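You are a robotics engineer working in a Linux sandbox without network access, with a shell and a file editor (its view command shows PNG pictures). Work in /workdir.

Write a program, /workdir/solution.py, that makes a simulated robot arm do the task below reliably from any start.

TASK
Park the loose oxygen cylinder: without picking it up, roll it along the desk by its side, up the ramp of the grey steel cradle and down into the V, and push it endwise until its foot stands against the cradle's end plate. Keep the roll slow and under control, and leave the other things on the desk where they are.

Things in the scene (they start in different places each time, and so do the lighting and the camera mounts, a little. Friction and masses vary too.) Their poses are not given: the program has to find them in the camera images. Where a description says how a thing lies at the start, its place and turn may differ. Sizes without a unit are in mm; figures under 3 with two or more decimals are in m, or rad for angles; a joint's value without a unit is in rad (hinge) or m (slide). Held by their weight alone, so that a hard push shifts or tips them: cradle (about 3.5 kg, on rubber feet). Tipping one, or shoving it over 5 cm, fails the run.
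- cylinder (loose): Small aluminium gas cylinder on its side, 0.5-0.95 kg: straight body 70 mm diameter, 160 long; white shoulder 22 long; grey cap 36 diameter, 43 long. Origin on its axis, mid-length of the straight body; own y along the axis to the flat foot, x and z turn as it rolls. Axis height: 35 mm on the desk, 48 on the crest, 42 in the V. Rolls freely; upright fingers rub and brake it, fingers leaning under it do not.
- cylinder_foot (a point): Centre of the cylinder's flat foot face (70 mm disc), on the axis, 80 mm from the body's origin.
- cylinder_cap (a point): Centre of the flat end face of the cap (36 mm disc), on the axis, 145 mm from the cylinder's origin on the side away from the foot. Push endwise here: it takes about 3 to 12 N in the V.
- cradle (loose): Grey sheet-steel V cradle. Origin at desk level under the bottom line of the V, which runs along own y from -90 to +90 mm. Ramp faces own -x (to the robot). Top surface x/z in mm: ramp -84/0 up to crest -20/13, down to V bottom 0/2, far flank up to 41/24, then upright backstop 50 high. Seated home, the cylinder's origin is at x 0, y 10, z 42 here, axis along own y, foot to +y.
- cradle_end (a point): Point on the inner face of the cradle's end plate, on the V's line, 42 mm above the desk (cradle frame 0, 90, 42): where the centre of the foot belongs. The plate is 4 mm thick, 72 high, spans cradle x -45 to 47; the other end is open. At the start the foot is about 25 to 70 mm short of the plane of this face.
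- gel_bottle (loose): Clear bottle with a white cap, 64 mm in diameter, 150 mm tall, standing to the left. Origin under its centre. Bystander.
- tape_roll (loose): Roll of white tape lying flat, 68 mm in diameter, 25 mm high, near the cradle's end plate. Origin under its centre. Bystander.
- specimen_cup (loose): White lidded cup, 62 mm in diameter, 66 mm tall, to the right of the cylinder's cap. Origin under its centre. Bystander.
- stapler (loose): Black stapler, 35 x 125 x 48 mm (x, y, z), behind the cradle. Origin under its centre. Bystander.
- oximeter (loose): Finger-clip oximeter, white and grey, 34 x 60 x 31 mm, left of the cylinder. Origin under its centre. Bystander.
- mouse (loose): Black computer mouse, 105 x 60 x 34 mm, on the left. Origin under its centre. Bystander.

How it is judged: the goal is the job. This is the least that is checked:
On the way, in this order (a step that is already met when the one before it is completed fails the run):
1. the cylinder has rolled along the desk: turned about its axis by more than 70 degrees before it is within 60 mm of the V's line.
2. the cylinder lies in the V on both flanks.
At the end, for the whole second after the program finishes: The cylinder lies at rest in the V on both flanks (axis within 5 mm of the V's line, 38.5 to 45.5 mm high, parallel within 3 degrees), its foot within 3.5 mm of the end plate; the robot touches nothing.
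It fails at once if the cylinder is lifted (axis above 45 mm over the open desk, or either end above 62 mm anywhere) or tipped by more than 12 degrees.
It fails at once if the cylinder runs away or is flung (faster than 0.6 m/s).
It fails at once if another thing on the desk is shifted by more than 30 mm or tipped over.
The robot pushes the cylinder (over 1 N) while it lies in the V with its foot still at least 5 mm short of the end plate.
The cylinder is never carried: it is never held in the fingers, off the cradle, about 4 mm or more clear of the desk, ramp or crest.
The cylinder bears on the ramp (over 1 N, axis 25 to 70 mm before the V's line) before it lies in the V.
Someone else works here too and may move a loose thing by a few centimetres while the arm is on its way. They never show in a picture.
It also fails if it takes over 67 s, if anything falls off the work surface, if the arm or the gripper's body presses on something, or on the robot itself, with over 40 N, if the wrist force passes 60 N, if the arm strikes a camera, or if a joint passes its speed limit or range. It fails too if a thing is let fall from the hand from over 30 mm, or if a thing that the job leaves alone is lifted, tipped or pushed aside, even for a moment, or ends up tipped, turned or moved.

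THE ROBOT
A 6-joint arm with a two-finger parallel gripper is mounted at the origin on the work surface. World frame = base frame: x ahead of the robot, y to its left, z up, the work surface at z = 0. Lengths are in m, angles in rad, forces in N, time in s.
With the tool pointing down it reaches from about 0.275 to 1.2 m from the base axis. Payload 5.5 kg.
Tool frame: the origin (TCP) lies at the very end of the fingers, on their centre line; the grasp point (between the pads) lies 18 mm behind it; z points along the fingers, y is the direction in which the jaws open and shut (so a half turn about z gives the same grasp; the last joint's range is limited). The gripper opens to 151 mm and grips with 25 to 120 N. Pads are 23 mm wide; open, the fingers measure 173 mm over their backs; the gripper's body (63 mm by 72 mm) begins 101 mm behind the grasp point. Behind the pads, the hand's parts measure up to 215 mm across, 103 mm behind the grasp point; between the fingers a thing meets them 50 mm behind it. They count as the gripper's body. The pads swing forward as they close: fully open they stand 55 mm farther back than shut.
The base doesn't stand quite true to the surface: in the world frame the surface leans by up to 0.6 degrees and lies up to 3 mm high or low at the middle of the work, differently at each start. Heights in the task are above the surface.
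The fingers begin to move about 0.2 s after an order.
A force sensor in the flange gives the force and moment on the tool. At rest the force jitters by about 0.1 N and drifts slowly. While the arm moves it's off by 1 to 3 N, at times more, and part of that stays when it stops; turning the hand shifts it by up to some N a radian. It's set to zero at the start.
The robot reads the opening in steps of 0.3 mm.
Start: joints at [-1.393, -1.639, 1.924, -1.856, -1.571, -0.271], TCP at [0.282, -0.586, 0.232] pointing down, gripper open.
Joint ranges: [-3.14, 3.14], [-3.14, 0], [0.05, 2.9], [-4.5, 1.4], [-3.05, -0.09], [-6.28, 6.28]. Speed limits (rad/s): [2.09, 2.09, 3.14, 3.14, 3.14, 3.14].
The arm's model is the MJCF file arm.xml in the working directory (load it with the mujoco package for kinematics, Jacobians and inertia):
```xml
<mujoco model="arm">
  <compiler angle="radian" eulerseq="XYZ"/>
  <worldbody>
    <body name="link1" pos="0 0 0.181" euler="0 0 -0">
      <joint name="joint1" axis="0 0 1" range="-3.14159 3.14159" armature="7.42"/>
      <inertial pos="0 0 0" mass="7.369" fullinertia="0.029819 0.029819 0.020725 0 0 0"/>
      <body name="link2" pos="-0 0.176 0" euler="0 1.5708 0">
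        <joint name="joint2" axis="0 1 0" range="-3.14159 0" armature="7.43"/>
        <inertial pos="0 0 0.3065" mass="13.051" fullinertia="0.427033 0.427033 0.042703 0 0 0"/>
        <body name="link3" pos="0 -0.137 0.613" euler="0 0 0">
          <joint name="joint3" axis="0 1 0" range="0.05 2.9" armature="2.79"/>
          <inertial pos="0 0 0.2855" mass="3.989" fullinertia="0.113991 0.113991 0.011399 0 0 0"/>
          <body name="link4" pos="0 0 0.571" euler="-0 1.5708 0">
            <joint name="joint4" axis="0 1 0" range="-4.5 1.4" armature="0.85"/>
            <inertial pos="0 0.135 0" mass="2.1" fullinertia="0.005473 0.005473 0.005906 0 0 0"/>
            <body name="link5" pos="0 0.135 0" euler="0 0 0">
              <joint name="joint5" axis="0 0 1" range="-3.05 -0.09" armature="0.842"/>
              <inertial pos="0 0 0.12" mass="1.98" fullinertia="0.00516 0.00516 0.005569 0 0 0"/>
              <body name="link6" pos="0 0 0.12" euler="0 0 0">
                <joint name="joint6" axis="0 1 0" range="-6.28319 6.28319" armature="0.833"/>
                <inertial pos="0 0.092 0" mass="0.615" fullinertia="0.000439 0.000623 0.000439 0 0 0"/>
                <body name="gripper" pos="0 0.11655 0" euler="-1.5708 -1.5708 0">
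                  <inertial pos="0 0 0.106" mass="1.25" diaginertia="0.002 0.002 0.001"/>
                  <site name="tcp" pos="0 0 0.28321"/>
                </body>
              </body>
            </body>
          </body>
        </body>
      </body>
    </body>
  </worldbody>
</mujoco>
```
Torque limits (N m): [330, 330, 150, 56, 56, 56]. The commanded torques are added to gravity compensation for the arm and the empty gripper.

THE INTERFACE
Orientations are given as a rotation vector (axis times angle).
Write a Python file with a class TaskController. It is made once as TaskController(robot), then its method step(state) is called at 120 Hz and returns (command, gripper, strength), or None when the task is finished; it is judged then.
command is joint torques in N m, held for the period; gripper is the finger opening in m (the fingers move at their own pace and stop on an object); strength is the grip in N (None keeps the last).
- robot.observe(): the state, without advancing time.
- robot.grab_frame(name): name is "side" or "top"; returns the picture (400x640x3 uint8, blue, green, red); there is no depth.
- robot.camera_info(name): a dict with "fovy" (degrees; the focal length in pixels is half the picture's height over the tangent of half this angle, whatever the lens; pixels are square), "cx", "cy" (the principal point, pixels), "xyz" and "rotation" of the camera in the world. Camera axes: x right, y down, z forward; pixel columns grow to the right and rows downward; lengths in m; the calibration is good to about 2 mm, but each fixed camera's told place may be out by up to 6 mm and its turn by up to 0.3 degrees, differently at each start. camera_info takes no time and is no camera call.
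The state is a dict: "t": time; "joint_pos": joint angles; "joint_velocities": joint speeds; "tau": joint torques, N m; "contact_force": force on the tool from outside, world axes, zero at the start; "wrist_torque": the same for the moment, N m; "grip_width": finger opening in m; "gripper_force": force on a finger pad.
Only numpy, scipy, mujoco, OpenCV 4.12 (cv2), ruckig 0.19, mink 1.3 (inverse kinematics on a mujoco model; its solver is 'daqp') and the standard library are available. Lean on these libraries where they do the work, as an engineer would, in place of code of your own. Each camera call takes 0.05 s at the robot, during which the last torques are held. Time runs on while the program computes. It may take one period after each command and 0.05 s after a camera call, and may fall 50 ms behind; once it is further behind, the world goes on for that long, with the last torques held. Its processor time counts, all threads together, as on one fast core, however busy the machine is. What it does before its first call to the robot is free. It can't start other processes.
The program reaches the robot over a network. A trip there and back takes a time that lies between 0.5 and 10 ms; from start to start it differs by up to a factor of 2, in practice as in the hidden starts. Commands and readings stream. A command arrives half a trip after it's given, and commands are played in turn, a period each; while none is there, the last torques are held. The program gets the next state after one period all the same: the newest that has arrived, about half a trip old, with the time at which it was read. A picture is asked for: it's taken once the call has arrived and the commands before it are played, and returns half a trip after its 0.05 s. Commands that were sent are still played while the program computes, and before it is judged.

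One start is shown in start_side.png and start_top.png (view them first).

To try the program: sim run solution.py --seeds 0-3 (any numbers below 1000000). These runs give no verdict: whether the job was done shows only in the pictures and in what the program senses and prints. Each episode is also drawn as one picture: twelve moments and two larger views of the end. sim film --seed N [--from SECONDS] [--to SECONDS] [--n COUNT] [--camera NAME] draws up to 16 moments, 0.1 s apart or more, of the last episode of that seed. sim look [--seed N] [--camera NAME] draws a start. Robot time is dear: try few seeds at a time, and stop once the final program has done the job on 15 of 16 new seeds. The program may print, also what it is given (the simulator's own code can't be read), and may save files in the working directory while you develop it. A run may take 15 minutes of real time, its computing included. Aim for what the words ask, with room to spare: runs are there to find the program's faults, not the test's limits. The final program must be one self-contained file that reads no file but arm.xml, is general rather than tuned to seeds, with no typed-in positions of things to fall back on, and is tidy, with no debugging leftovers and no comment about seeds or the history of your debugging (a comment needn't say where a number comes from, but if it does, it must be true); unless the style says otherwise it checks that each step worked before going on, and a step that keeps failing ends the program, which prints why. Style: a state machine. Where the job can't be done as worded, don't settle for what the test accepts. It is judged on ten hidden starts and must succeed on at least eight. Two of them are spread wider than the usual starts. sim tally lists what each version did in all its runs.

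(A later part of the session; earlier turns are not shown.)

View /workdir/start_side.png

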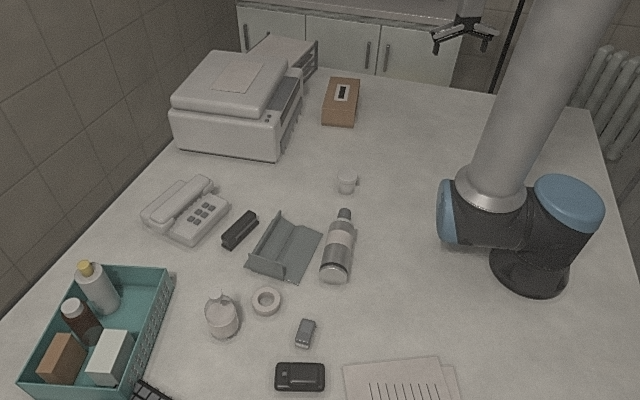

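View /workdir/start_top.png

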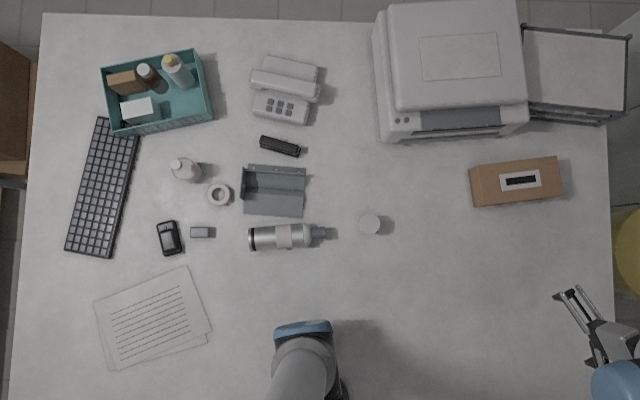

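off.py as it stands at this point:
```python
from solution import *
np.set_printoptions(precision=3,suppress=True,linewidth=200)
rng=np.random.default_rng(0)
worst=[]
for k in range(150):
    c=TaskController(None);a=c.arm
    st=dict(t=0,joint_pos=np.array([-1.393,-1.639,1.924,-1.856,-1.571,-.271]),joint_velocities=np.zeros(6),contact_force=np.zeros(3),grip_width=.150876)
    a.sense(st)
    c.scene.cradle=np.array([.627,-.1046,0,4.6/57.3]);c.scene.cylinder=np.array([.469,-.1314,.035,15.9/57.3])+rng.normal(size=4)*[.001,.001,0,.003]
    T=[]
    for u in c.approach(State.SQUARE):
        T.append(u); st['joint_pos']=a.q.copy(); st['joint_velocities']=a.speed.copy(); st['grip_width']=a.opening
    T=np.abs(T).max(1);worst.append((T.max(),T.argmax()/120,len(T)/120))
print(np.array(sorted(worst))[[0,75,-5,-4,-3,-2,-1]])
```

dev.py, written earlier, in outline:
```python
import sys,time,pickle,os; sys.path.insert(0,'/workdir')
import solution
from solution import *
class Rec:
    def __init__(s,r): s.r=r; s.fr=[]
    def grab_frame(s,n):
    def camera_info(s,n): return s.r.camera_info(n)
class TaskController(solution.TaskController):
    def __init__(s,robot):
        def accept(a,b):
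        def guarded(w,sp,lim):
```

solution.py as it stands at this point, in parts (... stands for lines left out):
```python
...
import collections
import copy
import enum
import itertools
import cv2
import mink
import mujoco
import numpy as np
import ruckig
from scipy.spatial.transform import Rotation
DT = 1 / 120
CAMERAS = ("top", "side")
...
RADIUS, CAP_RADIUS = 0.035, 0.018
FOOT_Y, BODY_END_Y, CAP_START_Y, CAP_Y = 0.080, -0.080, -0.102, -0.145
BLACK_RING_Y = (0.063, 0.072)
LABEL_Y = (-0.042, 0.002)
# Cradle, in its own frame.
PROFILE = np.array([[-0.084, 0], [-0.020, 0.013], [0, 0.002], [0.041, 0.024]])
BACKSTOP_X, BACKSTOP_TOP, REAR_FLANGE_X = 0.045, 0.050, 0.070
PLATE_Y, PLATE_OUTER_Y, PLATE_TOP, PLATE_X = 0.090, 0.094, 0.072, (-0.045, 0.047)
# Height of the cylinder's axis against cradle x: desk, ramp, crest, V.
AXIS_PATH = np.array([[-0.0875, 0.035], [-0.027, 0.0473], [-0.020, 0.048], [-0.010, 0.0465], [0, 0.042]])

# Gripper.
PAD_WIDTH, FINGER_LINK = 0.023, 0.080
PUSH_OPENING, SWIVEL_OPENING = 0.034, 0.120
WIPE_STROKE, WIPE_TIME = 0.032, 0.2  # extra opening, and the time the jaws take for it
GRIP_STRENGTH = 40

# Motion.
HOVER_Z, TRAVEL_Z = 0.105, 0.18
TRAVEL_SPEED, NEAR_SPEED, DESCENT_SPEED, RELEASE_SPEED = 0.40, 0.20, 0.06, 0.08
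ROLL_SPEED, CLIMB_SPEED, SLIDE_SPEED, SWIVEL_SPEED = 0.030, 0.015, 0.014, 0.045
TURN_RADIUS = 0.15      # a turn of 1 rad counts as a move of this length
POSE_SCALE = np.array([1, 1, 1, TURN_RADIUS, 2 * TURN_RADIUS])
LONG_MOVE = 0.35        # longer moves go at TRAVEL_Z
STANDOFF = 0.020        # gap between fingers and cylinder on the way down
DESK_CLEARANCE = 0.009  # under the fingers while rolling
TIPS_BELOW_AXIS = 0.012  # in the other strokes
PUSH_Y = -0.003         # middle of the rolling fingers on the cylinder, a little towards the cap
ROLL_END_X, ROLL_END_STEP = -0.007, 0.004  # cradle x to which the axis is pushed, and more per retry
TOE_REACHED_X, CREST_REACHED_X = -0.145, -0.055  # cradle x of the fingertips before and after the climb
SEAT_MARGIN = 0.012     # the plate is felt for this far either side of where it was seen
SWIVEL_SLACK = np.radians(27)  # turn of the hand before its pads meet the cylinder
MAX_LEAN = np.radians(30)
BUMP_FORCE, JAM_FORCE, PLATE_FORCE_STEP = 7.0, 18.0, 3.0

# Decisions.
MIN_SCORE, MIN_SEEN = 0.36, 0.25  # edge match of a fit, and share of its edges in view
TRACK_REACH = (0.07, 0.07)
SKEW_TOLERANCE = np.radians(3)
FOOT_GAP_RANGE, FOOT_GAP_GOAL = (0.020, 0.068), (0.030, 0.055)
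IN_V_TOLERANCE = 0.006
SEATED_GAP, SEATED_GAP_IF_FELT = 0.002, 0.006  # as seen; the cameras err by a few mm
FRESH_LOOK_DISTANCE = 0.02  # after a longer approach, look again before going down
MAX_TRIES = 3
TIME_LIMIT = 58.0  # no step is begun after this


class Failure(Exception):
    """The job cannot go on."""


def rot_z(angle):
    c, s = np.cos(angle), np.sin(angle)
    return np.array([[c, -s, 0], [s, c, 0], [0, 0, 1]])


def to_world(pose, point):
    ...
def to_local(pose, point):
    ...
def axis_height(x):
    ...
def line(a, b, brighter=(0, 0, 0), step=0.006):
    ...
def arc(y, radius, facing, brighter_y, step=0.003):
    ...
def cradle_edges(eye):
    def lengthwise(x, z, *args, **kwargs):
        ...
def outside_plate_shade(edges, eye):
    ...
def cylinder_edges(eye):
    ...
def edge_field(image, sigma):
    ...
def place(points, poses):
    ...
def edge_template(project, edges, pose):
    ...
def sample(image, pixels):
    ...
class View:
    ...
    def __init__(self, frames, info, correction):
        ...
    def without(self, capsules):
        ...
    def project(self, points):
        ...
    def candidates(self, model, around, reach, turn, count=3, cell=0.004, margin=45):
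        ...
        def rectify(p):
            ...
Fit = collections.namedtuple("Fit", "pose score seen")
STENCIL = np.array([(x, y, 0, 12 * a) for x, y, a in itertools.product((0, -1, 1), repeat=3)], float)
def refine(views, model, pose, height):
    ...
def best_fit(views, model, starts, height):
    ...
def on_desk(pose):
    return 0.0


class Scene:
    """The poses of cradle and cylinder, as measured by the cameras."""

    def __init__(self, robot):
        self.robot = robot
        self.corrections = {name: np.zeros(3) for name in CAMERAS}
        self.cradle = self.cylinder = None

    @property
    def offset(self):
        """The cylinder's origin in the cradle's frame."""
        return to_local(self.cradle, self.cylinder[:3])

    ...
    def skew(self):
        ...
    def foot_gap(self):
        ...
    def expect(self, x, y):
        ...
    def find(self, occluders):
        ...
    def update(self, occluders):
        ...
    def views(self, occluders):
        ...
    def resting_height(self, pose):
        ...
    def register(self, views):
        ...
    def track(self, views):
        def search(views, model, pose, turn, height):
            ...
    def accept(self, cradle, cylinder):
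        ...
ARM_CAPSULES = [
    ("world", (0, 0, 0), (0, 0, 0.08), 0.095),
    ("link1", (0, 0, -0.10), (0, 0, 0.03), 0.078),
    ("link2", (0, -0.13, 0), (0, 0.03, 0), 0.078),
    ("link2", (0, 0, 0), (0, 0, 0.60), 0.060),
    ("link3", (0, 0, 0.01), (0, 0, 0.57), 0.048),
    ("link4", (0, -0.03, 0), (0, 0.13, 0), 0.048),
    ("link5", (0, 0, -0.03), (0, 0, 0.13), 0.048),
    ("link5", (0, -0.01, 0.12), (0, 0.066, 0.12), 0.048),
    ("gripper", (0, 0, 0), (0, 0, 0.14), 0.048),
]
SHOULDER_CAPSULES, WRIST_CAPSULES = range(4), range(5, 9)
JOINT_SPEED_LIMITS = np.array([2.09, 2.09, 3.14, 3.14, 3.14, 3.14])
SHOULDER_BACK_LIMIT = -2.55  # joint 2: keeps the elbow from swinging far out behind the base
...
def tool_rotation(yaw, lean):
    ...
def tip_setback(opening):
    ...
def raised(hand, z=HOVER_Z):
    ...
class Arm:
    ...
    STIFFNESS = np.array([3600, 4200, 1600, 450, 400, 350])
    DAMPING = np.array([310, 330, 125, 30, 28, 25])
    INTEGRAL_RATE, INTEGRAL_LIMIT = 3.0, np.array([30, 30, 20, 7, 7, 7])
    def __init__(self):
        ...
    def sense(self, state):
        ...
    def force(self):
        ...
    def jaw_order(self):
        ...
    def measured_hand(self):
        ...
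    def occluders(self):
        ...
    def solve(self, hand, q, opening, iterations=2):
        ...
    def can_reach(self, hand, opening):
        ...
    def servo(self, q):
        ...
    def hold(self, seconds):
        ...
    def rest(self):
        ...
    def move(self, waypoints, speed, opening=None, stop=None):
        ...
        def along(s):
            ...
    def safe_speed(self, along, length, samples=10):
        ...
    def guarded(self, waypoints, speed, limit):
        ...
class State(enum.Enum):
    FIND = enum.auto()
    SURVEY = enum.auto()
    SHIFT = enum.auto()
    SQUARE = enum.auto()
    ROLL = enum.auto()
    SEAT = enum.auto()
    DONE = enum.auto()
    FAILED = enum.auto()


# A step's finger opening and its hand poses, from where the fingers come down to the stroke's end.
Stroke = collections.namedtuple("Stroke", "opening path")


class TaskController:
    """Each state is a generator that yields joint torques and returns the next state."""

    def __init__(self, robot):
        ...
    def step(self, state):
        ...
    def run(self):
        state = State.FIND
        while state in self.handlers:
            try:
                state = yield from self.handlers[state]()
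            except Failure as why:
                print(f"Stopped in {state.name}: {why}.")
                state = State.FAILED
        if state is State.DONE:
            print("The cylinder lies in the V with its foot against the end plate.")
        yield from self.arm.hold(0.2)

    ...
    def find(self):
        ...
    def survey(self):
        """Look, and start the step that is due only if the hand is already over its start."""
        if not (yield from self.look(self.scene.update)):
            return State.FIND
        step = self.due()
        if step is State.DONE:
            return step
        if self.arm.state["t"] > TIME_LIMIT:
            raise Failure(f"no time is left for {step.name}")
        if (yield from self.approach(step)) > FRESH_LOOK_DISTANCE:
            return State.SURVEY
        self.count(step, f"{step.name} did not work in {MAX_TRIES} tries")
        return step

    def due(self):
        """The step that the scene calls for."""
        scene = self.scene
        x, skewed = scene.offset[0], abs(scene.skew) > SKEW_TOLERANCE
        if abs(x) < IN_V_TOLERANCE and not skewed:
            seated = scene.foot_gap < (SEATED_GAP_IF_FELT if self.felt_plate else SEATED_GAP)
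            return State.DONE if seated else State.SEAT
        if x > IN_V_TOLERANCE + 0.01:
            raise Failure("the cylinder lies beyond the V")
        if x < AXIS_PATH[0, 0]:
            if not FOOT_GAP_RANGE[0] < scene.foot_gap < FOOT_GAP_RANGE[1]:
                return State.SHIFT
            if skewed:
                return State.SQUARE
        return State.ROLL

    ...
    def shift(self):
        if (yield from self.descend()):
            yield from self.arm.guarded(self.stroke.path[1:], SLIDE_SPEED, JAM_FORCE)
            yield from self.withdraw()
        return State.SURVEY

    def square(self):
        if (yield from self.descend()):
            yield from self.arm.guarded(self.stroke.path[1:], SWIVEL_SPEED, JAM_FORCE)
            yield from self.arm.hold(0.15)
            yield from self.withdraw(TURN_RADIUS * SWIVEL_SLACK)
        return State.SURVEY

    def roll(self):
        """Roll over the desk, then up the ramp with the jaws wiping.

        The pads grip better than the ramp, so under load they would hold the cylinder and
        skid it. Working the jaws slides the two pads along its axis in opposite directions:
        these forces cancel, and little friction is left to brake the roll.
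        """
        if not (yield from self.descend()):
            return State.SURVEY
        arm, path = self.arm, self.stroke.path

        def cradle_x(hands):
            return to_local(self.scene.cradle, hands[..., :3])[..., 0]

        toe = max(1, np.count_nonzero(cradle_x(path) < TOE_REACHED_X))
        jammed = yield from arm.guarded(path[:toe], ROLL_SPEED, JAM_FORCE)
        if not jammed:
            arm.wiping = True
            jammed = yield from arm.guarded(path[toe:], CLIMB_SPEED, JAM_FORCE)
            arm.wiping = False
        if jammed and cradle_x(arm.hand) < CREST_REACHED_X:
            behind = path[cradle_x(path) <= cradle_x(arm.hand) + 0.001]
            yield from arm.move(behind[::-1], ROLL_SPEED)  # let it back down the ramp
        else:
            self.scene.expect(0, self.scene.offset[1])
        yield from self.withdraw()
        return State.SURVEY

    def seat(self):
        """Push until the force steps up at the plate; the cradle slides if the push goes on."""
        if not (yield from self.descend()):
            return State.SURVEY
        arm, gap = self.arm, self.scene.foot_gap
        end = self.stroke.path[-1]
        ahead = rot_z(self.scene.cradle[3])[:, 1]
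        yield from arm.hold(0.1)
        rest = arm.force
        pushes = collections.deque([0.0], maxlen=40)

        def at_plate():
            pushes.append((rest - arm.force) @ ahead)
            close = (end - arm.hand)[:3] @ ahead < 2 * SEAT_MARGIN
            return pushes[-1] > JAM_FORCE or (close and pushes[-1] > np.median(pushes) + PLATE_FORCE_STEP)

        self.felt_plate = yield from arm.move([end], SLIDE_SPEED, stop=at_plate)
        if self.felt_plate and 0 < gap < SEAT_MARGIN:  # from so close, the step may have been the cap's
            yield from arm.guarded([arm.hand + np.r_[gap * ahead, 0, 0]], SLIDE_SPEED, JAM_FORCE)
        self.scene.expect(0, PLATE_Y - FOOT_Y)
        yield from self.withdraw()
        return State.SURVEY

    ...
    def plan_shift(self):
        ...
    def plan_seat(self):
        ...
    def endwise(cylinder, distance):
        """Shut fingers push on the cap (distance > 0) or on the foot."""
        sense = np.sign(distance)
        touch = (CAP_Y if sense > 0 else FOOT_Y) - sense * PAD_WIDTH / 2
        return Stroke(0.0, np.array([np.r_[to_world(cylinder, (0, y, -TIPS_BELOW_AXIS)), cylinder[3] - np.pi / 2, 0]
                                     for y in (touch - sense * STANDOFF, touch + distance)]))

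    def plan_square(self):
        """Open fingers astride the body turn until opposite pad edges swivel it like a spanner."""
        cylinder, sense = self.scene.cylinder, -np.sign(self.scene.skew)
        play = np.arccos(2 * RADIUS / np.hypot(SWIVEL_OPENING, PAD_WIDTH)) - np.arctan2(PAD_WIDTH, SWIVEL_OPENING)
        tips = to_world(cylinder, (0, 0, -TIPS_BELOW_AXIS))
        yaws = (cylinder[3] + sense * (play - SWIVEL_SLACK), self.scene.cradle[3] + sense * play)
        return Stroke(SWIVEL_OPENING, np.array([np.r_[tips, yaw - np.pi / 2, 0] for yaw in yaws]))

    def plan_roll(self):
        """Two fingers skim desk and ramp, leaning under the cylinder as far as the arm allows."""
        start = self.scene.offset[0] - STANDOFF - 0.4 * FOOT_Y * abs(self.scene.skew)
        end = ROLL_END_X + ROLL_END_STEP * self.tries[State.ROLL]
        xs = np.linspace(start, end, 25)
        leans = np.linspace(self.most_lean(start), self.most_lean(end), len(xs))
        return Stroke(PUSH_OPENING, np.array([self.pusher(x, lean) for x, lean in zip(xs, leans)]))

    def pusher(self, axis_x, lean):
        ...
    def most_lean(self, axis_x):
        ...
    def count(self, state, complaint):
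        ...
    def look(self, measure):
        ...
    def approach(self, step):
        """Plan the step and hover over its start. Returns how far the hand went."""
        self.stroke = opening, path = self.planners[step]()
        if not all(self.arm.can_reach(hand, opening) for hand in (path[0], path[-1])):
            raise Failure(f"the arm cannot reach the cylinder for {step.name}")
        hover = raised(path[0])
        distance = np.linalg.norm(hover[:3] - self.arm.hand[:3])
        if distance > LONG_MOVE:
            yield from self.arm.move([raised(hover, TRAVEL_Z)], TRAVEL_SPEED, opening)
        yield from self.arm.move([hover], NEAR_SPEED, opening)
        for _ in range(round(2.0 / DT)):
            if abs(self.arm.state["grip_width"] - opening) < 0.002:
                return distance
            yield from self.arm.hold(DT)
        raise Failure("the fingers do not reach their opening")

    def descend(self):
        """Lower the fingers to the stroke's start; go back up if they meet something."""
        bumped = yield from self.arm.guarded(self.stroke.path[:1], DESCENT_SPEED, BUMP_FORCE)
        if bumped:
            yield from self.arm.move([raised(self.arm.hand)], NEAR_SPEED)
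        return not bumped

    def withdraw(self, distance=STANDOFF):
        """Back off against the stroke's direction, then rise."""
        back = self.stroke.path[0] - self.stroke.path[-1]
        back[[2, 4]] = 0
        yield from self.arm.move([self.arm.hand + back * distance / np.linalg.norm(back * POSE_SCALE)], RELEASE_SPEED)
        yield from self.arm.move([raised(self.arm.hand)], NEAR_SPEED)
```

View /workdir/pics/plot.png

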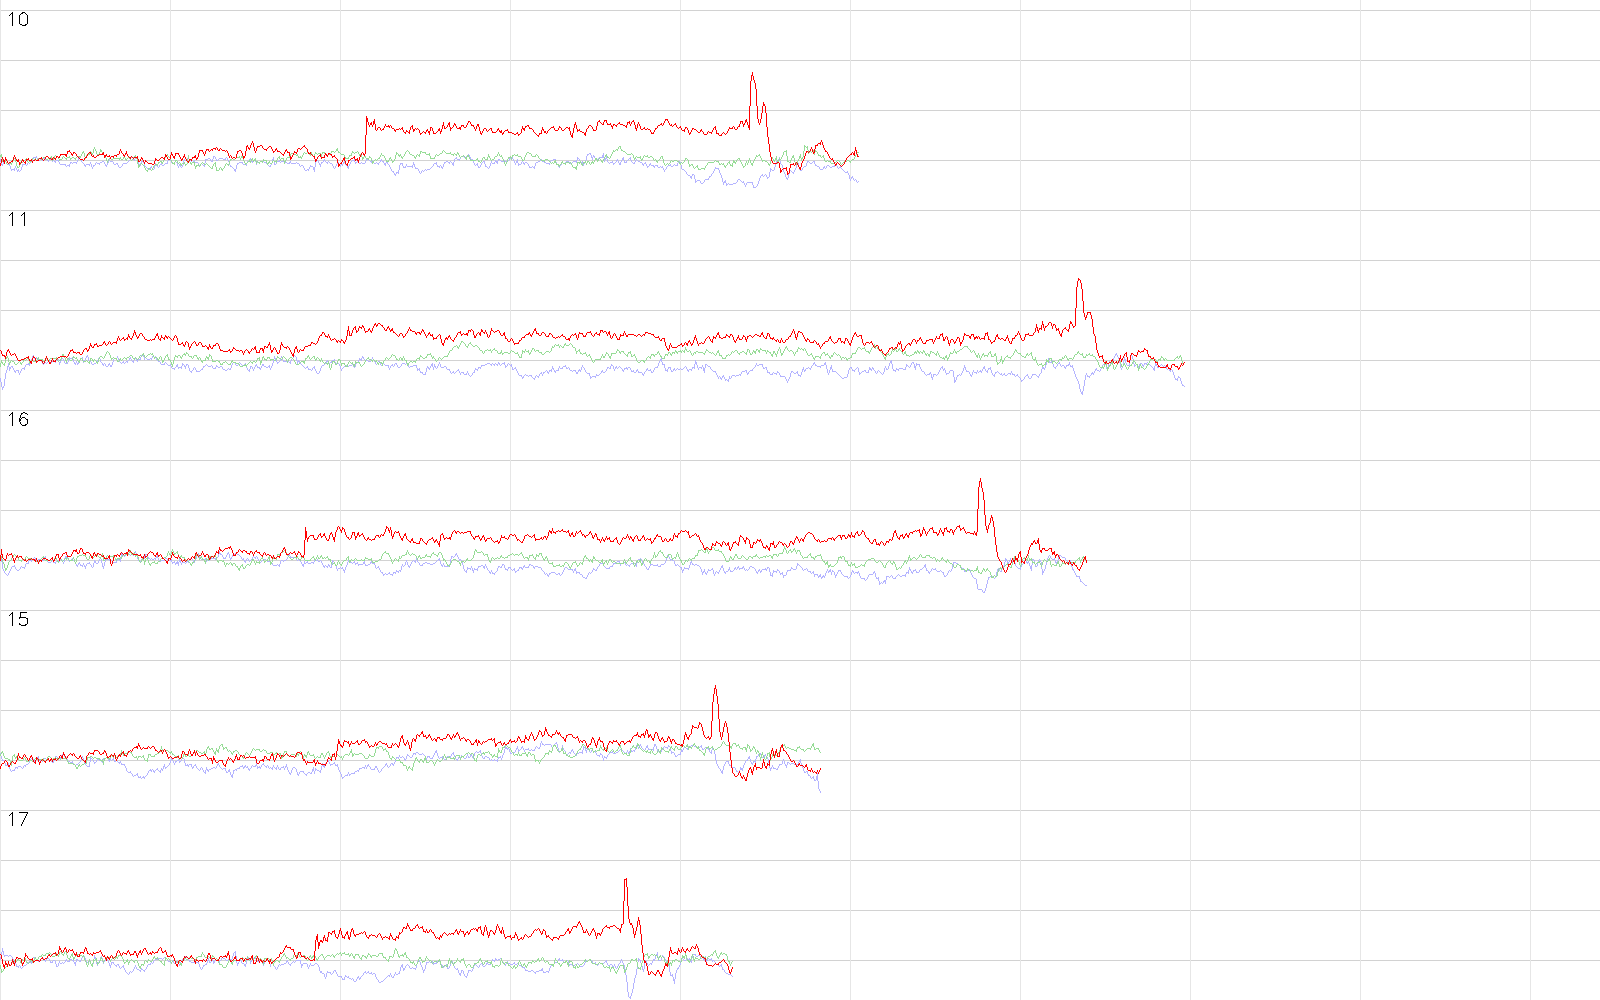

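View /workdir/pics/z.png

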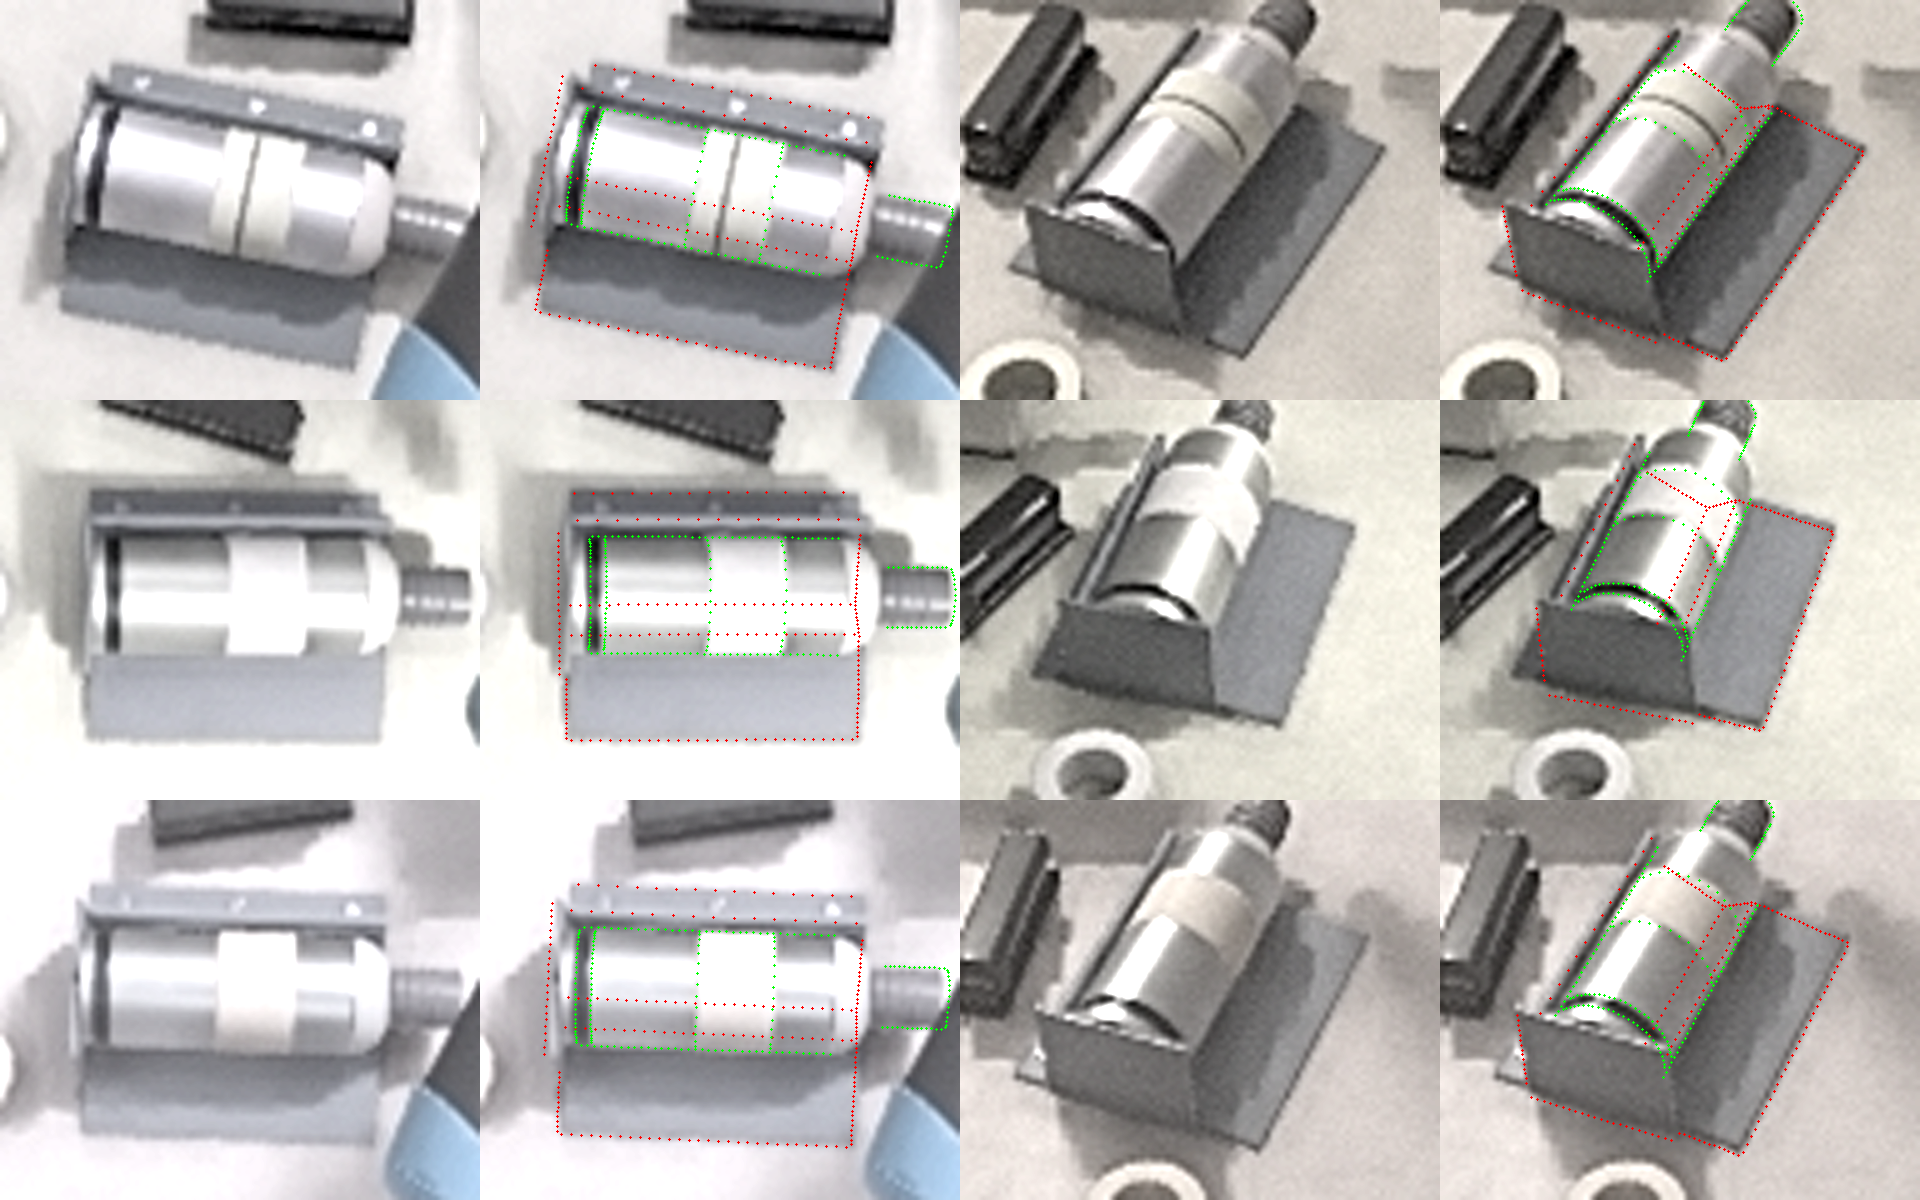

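```bash
cd /workdir; python - <<'E'
s=open('solution.py').read()
def rep(a,b):
    global s
    assert s.count(a)==1,a
    s=s.replace(a,b)
def between(a,b,new):
    global s
    i=s.index(a);j=s.index(b,i)
    s=s[:i]+new+s[j:]
between("# Gripper.","class Failure",'''# Gripper.
PAD_WIDTH, FINGER_LINK = 0.023, 0.080
GRIP_STRENGTH = 40
PUSH_OPENING, SWIVEL_OPENING = 0.034, 0.120
WIPE_STROKE, WIPE_TIME = 0.032, 0.2     # extra opening when wiping, and the time the jaws take for it

# Motion.
TRAVEL_SPEED, NEAR_SPEED, DESCENT_SPEED, RELEASE_SPEED = 0.40, 0.20, 0.06, 0.08
ROLL_SPEED, CLIMB_SPEED, SLIDE_SPEED, SWIVEL_SPEED = 0.030, 0.015, 0.014, 0.045
POSE_SCALE = np.array([1, 1, 1, 0.15, 0.30])    # path length per unit of each hand coordinate
HOVER_Z, TRAVEL_Z = 0.105, 0.18
LONG_MOVE = 0.35                        # longer moves go at TRAVEL_Z
BUMP_FORCE, JAM_FORCE, PLATE_FORCE_STEP = 7.0, 18.0, 3.0

# Strokes.
STANDOFF = 0.020                        # between fingers and cylinder on the way down and up
DESK_CLEARANCE = 0.009                  # under the fingers while rolling
TIPS_BELOW_AXIS = 0.012                 # in the other strokes
MAX_LEAN = np.radians(30)
SWIVEL_SLACK = np.radians(27)           # turn of the hand before its pads meet the cylinder
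PUSH_Y = -0.003                         # middle of the rolling fingers along the cylinder
ROLL_END_X, ROLL_END_STEP = -0.007, 0.004       # cradle x to push the axis to, and more per retry
CLIMB_START_X, CLIMB_END_X = -0.145, -0.055     # cradle x of the fingertips
SEAT_MARGIN = 0.012                     # the plate is felt for this far either side of where it is seen

# Decisions.
MIN_SCORE, MIN_SEEN = 0.30, 0.25        # edge match of a fit, and share of its edges in view
TRACK_REACH = (0.07, 0.07)
FRESH_LOOK_DISTANCE = 0.007             # after a longer approach, look again before going down
SKEW_TOLERANCE = np.radians(3)
FOOT_GAP_RANGE, FOOT_GAP_GOAL = (0.020, 0.068), (0.032, 0.055)
RUN_UP_LIMIT_X, RUN_UP_GOAL_X = -0.118, -0.135  # cradle x from which there is room to roll on the desk
IN_V_TOLERANCE = 0.006
SEATED_GAP, SEATED_GAP_IF_FELT = 0.002, 0.007   # as seen; shadows bias the cameras by a few mm
MAX_TRIES = 3
TIME_LIMIT = 57.0                       # no step is begun after this


''')
between("# A step's finger opening","class TaskController",'''# A step's finger opening, its hand poses from where the fingers come down to the stroke's end,
# and the change of pose that then frees the fingers.
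Stroke = collections.namedtuple("Stroke", "opening path release")


def backwards(direction):
    return np.r_[-STANDOFF * direction, 0, 0]


''')
rep("            if skewed:\n","            if skewed or x > RUN_UP_LIMIT_X:\n")
rep("self.withdraw(TURN_RADIUS * SWIVEL_SLACK)","self.withdraw()")
between("    def roll(self):","    def seat(self):",'''    def roll(self):
        """Roll over the desk and, more slowly, up the ramp, with the jaws wiping.

        The pads grip better than the ramp, so under load they would hold the cylinder and
        skid it. Working the jaws slides the two pads along its axis in opposite directions:
        these forces cancel, and little friction is left to brake the roll.
        """
        if not (yield from self.descend()):
            return State.SURVEY
        arm, cradle, path = self.arm, self.scene.cradle, self.stroke.path
        xs = to_local(cradle, path[:, :3])[:, 0]
        climb = max(1, np.searchsorted(xs, CLIMB_START_X))
        arm.wiping = True
        jammed = ((yield from arm.guarded(path[:climb], ROLL_SPEED, JAM_FORCE))
                  or (yield from arm.guarded(path[climb:], CLIMB_SPEED, JAM_FORCE)))
        arm.wiping = False
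        reached = to_local(cradle, arm.hand[:3])[0]
        if jammed and reached < CLIMB_END_X:  # let it back down the ramp
            yield from arm.move(path[:max(1, np.searchsorted(xs, reached))][::-1], ROLL_SPEED)
        else:
            self.scene.expect(0, self.scene.offset[1])
        yield from self.withdraw()
        return State.SURVEY

''')
between("        touch = (CAP_Y","    def plan_roll",'''        touch = (CAP_Y if sense > 0 else FOOT_Y) - sense * PAD_WIDTH / 2
        path = [np.r_[to_world(cylinder, (0, y, -TIPS_BELOW_AXIS)), cylinder[3] - np.pi / 2, 0]
                for y in (touch - sense * STANDOFF, touch + distance)]
        return Stroke(0.0, np.array(path), backwards(sense * rot_z(cylinder[3])[:, 1]))

    def plan_square(self):
        """Open fingers astride the body turn until opposite pad edges swivel it like a spanner.

        They also draw it back if it lies too near the ramp.
        """
        scene = self.scene
        sense = np.copysign(1, -scene.skew)
        play = np.arccos(2 * RADIUS / np.hypot(SWIVEL_OPENING, PAD_WIDTH)) - np.arctan2(PAD_WIDTH, SWIVEL_OPENING)
        x, y, z = scene.offset - (0, 0, TIPS_BELOW_AXIS)
        across = scene.cradle[3] - np.pi / 2 + sense * play
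        path = [np.r_[to_world(scene.cradle, (x, y, z)), across + scene.skew - sense * SWIVEL_SLACK, 0],
                np.r_[to_world(scene.cradle, (min(x, RUN_UP_GOAL_X), y, z)), across, 0]]
        return Stroke(SWIVEL_OPENING, np.array(path), np.array([0, 0, 0, -sense * SWIVEL_SLACK, 0]))

''')
rep("        return Stroke(PUSH_OPENING, np.array([self.pusher(x, lean) for x, lean in zip(xs, leans)]))","        path = [self.pusher(x, lean) for x, lean in zip(xs, leans)]\n        return Stroke(PUSH_OPENING, np.array(path), backwards(rot_z(self.scene.cradle[3])[:, 0]))")
rep("self.stroke = opening, path = self","self.stroke = opening, path, _ = self")
i=s.index("    def withdraw(")
s=s[:i]+'''    def withdraw(self):
        yield from self.arm.move([self.arm.hand + self.stroke.release], RELEASE_SPEED)
        yield from self.arm.move([raised(self.arm.hand)], NEAR_SPEED)
'''
rep('''        self.count(step, f"{step.name} did not work in {MAX_TRIES} tries")
''','''        self.count(step, f"{step.name} did not work in {MAX_TRIES} tries")
        print(f"{self.arm.state['t']:4.1f} s {step.name}: {self.scene}")
''')
rep('''            print("The cylinder lies in the V with its foot against the end plate.")''','''            print(f"Parked, end plate {'felt' if self.felt_plate else 'seen'}: {self.scene}")''')
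rep('''    @property
    def offset(self):''','''    def __str__(self):
        return (f"axis {1e3 * self.offset[0]:.0f} mm from the V, skew {np.degrees(self.skew):.1f} deg, "
                f"foot {1e3 * self.foot_gap:.0f} mm from the plate")

    @property
    def offset(self):''')
open('solution.py','w').write(s)
E
cat > off.py <<'E'
from solution import *
import io,contextlib
np.set_printoptions(precision=3,suppress=True,linewidth=200)
rng=np.random.default_rng(0)
for k in range(24):
    c=TaskController(None);a=c.arm
    st=dict(t=0,joint_pos=np.array([-1.393,-1.639,1.924,-1.856,-1.571,-.271]),joint_velocities=np.zeros(6),contact_force=np.zeros(3),grip_width=.150876)
    a.sense(st)
    cr=np.array([(.54,.58,.72)[k%3],(-.17,0,.17,0)[k//3%4],0,(-.38,.38)[k//12]]); sk=rng.choice([-.42,.42])
    sc=c.scene;sc.cradle=cr;sc.cylinder=np.r_[to_world(cr,(-.185,-.04,.035)),cr[3]+sk]
    def seq():
        yield from c.approach(State.SQUARE); yield from c.square(); sc.cylinder[3]=cr[3]
        yield from c.approach(State.ROLL); c.leans=np.degrees(c.stroke.path[[0,-1],4]); yield from c.roll()
        yield from c.approach(State.SEAT); yield from c.seat()
    T=[];Q=[];D=[]
    try:
      for i,u in enumerate(seq()):
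        T.append(u);Q.append(a.q.copy()); st['joint_pos']=a.q.copy(); st['joint_velocities']=a.speed.copy(); st['grip_width']=a.opening
        if i%10==0: D.append(min(mujoco.mj_geomDistance(a.model,a.kinematics.data,i,j,.1,None) for i in range(4) for j in range(5,9)))
    except Failure as e: print('FAIL',e)
    Q=np.array(Q)
    print(cr[[0,1,3]],'t %.1f tau %.0f speed %.2f room %.3f q2 %.2f q3 %.2f'%(len(T)/120,np.abs(T).max(),(abs(np.diff(Q,axis=0))*120/JOINT_SPEED_LIMITS).max(),min(D),Q[:,1].min(),Q[:,2].max()),getattr(c,'leans',0))
E
python off.py
```

```text
[ 0.54 -0.17 -0.38] t 37.5 tau 37 speed 0.49 room 0.036 q2 -2.51 q3 2.83 [ 8. 30.]
[ 0.58 -0.17 -0.38] t 37.0 tau 37 speed 0.49 room 0.054 q2 -2.50 q3 2.80 [14. 30.]
[ 0.72 -0.17 -0.38] t 36.3 tau 44 speed 0.48 room 0.024 q2 -2.22 q3 2.85 [30. 30.]
[ 0.54  0.   -0.38] t 37.5 tau 40 speed 0.48 room 0.019 q2 -2.54 q3 2.86 [ 8. 30.]
[ 0.58  0.   -0.38] t 36.5 tau 43 speed 0.49 room 0.038 q2 -2.53 q3 2.82 [16. 30.]
[ 0.72  0.   -0.38] t 36.0 tau 30 speed 0.44 room 0.043 q2 -2.11 q3 2.81 [30. 30.]
[ 0.54  0.17 -0.38] t 36.6 tau 33 speed 0.51 room 0.051 q2 -2.29 q3 2.80 [30. 30.]
[ 0.58  0.17 -0.38] t 36.5 tau 30 speed 0.51 room 0.065 q2 -2.21 q3 2.78 [30. 30.]
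[ 0.72  0.17 -0.38] t 36.4 tau 24 speed 0.44 room 0.100 q2 -2.01 q3 2.64 [30. 30.]
[ 0.54  0.   -0.38] t 37.9 tau 40 speed 0.48 room 0.019 q2 -2.54 q3 2.86 [ 8. 30.]
[ 0.58  0.   -0.38] t 37.0 tau 38 speed 0.48 room 0.038 q2 -2.53 q3 2.82 [16. 30.]
[ 0.72  0.   -0.38] t 36.4 tau 31 speed 0.47 room 0.043 q2 -2.11 q3 2.81 [30. 30.]
[ 0.54 -0.17  0.38] t 35.8 tau 33 speed 0.50 room 0.100 q2 -2.19 q3 2.60 [30. 30.]
[ 0.58 -0.17  0.38] t 35.8 tau 29 speed 0.50 room 0.100 q2 -2.10 q3 2.58 [30. 30.]
[ 0.72 -0.17  0.38] t 35.9 tau 20 speed 0.50 room 0.100 q2 -1.82 q3 2.48 [30. 30.]
[0.54 0.   0.38] t 36.7 tau 34 speed 0.50 room 0.032 q2 -2.63 q3 2.77 [26. 30.]
[0.58 0.   0.38] t 36.7 tau 35 speed 0.50 room 0.063 q2 -2.54 q3 2.77 [30. 30.]
[0.72 0.   0.38] t 36.4 tau 28 speed 0.50 room 0.100 q2 -2.04 q3 2.67 [30. 30.]
[0.54 0.17 0.38] t 37.9 tau 34 speed 0.50 room 0.051 q2 -2.50 q3 2.80 [10. 30.]
[0.58 0.17 0.38] t 37.3 tau 45 speed 0.50 room 0.051 q2 -2.53 q3 2.80 [18. 30.]
[0.72 0.17 0.38] t 36.3 tau 42 speed 0.48 room 0.062 q2 -2.17 q3 2.78 [30. 30.]
[0.54 0.   0.38] t 36.7 tau 34 speed 0.50 room 0.032 q2 -2.63 q3 2.77 [26. 30.]
[0.58 0.   0.38] t 36.7 tau 35 speed 0.50 room 0.063 q2 -2.54 q3 2.77 [30. 30.]
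[0.72 0.   0.38] t 35.9 tau 32 speed 0.49 room 0.100 q2 -2.03 q3 2.67 [30. 30.]
```

```bash
cd /workdir; cat > dev3.py <<'E'
import sys; sys.path.insert(0,'/workdir')
import dev,solution
from solution import *
class TaskController(dev.TaskController):
    def __init__(s,r):
        super().__init__(r); f=s.scene.find; u=s.scene.update; s.first=True; s.lost=False
        def find(o):
            ok=f(o)
            if s.first:
                s.first=False
                if s.scene.foot_gap<.045:
                    solution.FOOT_GAP_RANGE=(.045,.08);solution.FOOT_GAP_GOAL=(.060,.07);solution.RUN_UP_LIMIT_X=-.16;solution.RUN_UP_GOAL_X=-.177;s.lost=True
                else: solution.FOOT_GAP_RANGE=(.02,.048);solution.FOOT_GAP_GOAL=(.03,.035)
                s.scene.cylinder+=(.03,-.025,0,.15); s.scene.cradle+=(.02,-.03,0,-.1)
            return ok
        def update(o):
            if s.tries[State.ROLL] and not s.lost: s.lost=True; return False
            return u(o)
        s.scene.find,s.scene.update=find,update
E
sim run dev3.py --seeds 27-27;  sim run dev3.py --seeds 20-20
```

```text
seed 27: ran (52.57 s, 2.58 s of it while the program computed)
  peaks (forces smoothed over 0.04 s; joint_speed as a share of its limit): {'wrist_N': 4.78, 'joint_speed': 0.47}
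  printed:
    0.2 look True cr [624.4  17.2  -5. ] cy [475.9   5.8 -15.3] sc 0.69/0.99 0.58/1.00 x -147.0 gap 35.6 skew -10.3
    4.3 look True cr [624.8  17.2  -5.4] cy [476.5   5.2 -15.8] sc 0.70/0.68 0.54/0.72 x -146.6 gap 37.1 skew -10.5
    5.6 look True cr [624.4  17.2  -5.1] cy [475.9   4.8 -15.8] sc 0.70/0.74 0.54/0.78 x -146.8 gap 36.9 skew -10.8
     6.1 s SHIFT: axis -147 mm from the V, skew -10.8 deg, foot 37 mm from the plate
    11.2   stroke v=0.014 stopped=False F med 1.4 max 2.7 left 0.0 lean 0..0
    12.6 look True cr [624.8  16.8  -5.5] cy [467.9 -22.6 -16.4] sc 0.71/0.78 0.53/0.78 x -152.4 gap 65.7 skew -10.9
    14.1 look True cr [624.4  17.4  -5.1] cy [467.9 -20.6 -16. ] sc 0.69/0.93 0.67/0.60 x -152.5 gap 63.2 skew -10.9
    14.7 s SQUARE: axis -153 mm from the V, skew -10.9 deg, foot 63 mm from the plate
    18.9   stroke v=0.045 stopped=False F med 2.5 max 4.7 left 0.0 lean 0..0
    21.1 look True cr [624.8  17.4  -4.8] cy [442.3 -15.   -5.5] sc 0.69/0.96 0.68/0.63 x -179.2 gap 57.6 skew -0.7
    23.5 look True cr [624.4  17.4  -5. ] cy [442.7 -15.4  -5.5] sc 0.69/1.00 0.60/0.96 x -178.2 gap 58.4 skew -0.6
    24.3 s ROLL: axis -178 mm from the V, skew -0.6 deg, foot 58 mm from the plate
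    29.4   stroke v=0.03 stopped=False F med 1.0 max 2.6 left 0.0 lean 20..25
    37.0   stroke v=0.015 stopped=False F med 1.8 max 6.1 left 0.0 lean 25..30
    38.4 look True cr [624.   17.4  -5.1] cy [621.8 -32.8  -4.8] sc 0.64/0.56 0.61/0.92 x 2.3 gap 60.2 skew 0.3
    41.1 look True cr [624.4  17.   -5.1] cy [621.8 -33.2  -5.2] sc 0.65/0.65 0.62/1.00 x 1.9 gap 60.3 skew -0.1
    41.6 s SEAT: axis 2 mm from the V, skew -0.1 deg, foot 60 mm from the plate
    50.6 look True cr [624.8  17.4  -4.9] cy [626.7  25.   -4.8] sc 0.73/0.57 0.64/0.94 x 1.2 gap 2.3 skew 0.0
    Parked, end plate felt: axis 1 mm from the V, skew 0.0 deg, foot 2 mm from the plate
    log 18
seed 27 drawn, picture: /workdir/pics/film_37_27.png
1 run
seed 20: ran (55.2 s, 3.1 s of it while the program computed)
  peaks (forces smoothed over 0.04 s; joint_speed as a share of its limit): {'wrist_N': 3.99, 'joint_speed': 0.5}
  printed:
    0.2 look True cr [633.  -99.6   0.4] cy [ 469.1 -151.5   17.4] sc 0.57/1.00 0.55/1.00 x -164.2 gap 64.2 skew 17.0
    3.5 look True cr [633.  -97.6   0.3] cy [ 469.1 -151.5   17.5] sc 0.54/1.00 0.53/1.00 x -164.2 gap 66.5 skew 17.1
    4.8 look True cr [633.  -97.6   0.6] cy [ 469.1 -151.5   17.5] sc 0.57/1.00 0.54/1.00 x -164.4 gap 65.5 skew 16.9
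     5.3 s SHIFT: axis -164 mm from the V, skew 16.9 deg, foot 66 mm from the plate
    10.9   stroke v=0.014 stopped=False F med 1.2 max 2.7 left 0.0 lean 0..0
    12.3 look True cr [633.  -98.2   0.5] cy [ 460.5 -124.9   17.8] sc 0.58/1.00 0.53/1.00 x -172.7 gap 38.9 skew 17.3
    14.2 look True cr [633.  -98.6   0.5] cy [ 460.5 -124.5   18. ] sc 0.62/0.97 0.56/0.64 x -172.7 gap 38.2 skew 17.6
    14.9 s SQUARE: axis -173 mm from the V, skew 17.6 deg, foot 38 mm from the plate
    19.4   stroke v=0.045 stopped=False F med 2.9 max 6.3 left 0.0 lean 0..0
    21.6 look True cr [633.4 -98.6   0.6] cy [ 463.9 -123.9    0.9] sc 0.62/0.96 0.57/0.63 x -169.7 gap 33.5 skew 0.3
    25.1 look True cr [632.8 -97.6   0.3] cy [ 463.9 -123.9    0.7] sc 0.55/1.00 0.54/0.98 x -169.0 gap 35.4 skew 0.3
    25.6 s ROLL: axis -169 mm from the V, skew 0.3 deg, foot 35 mm from the plate
    30.5   stroke v=0.03 stopped=False F med 0.9 max 2.5 left 0.0 lean 28..29
    37.5   stroke v=0.015 stopped=False F med 1.3 max 5.0 left 0.0 lean 29..30
    41.9 look True cr [ 630.6 -100.    -1. ] cy [ 632.7 -121.6    1. ] sc 0.59/0.61 0.61/1.00 x 2.5 gap 31.6 skew 1.9
    45.3 look True cr [632.2 -94.    1.2] cy [ 632.7 -122.     1. ] sc 0.53/0.62 0.57/1.00 x -0.1 gap 38.0 skew -0.2
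    46.0 s SEAT: axis -0 mm from the V, skew -0.2 deg, foot 38 mm from the plate
    53.3 look True cr [632.2 -94.    1.2] cy [632. -88.   1.] sc 0.57/0.59 0.56/1.00 x -0.1 gap 4.0 skew -0.2
    Parked, end plate felt: axis -0 mm from the V, skew -0.2 deg, foot 4 mm from the plate
    log 19
seed 20 drawn, picture: /workdir/pics/film_38_20.png
1 run
```

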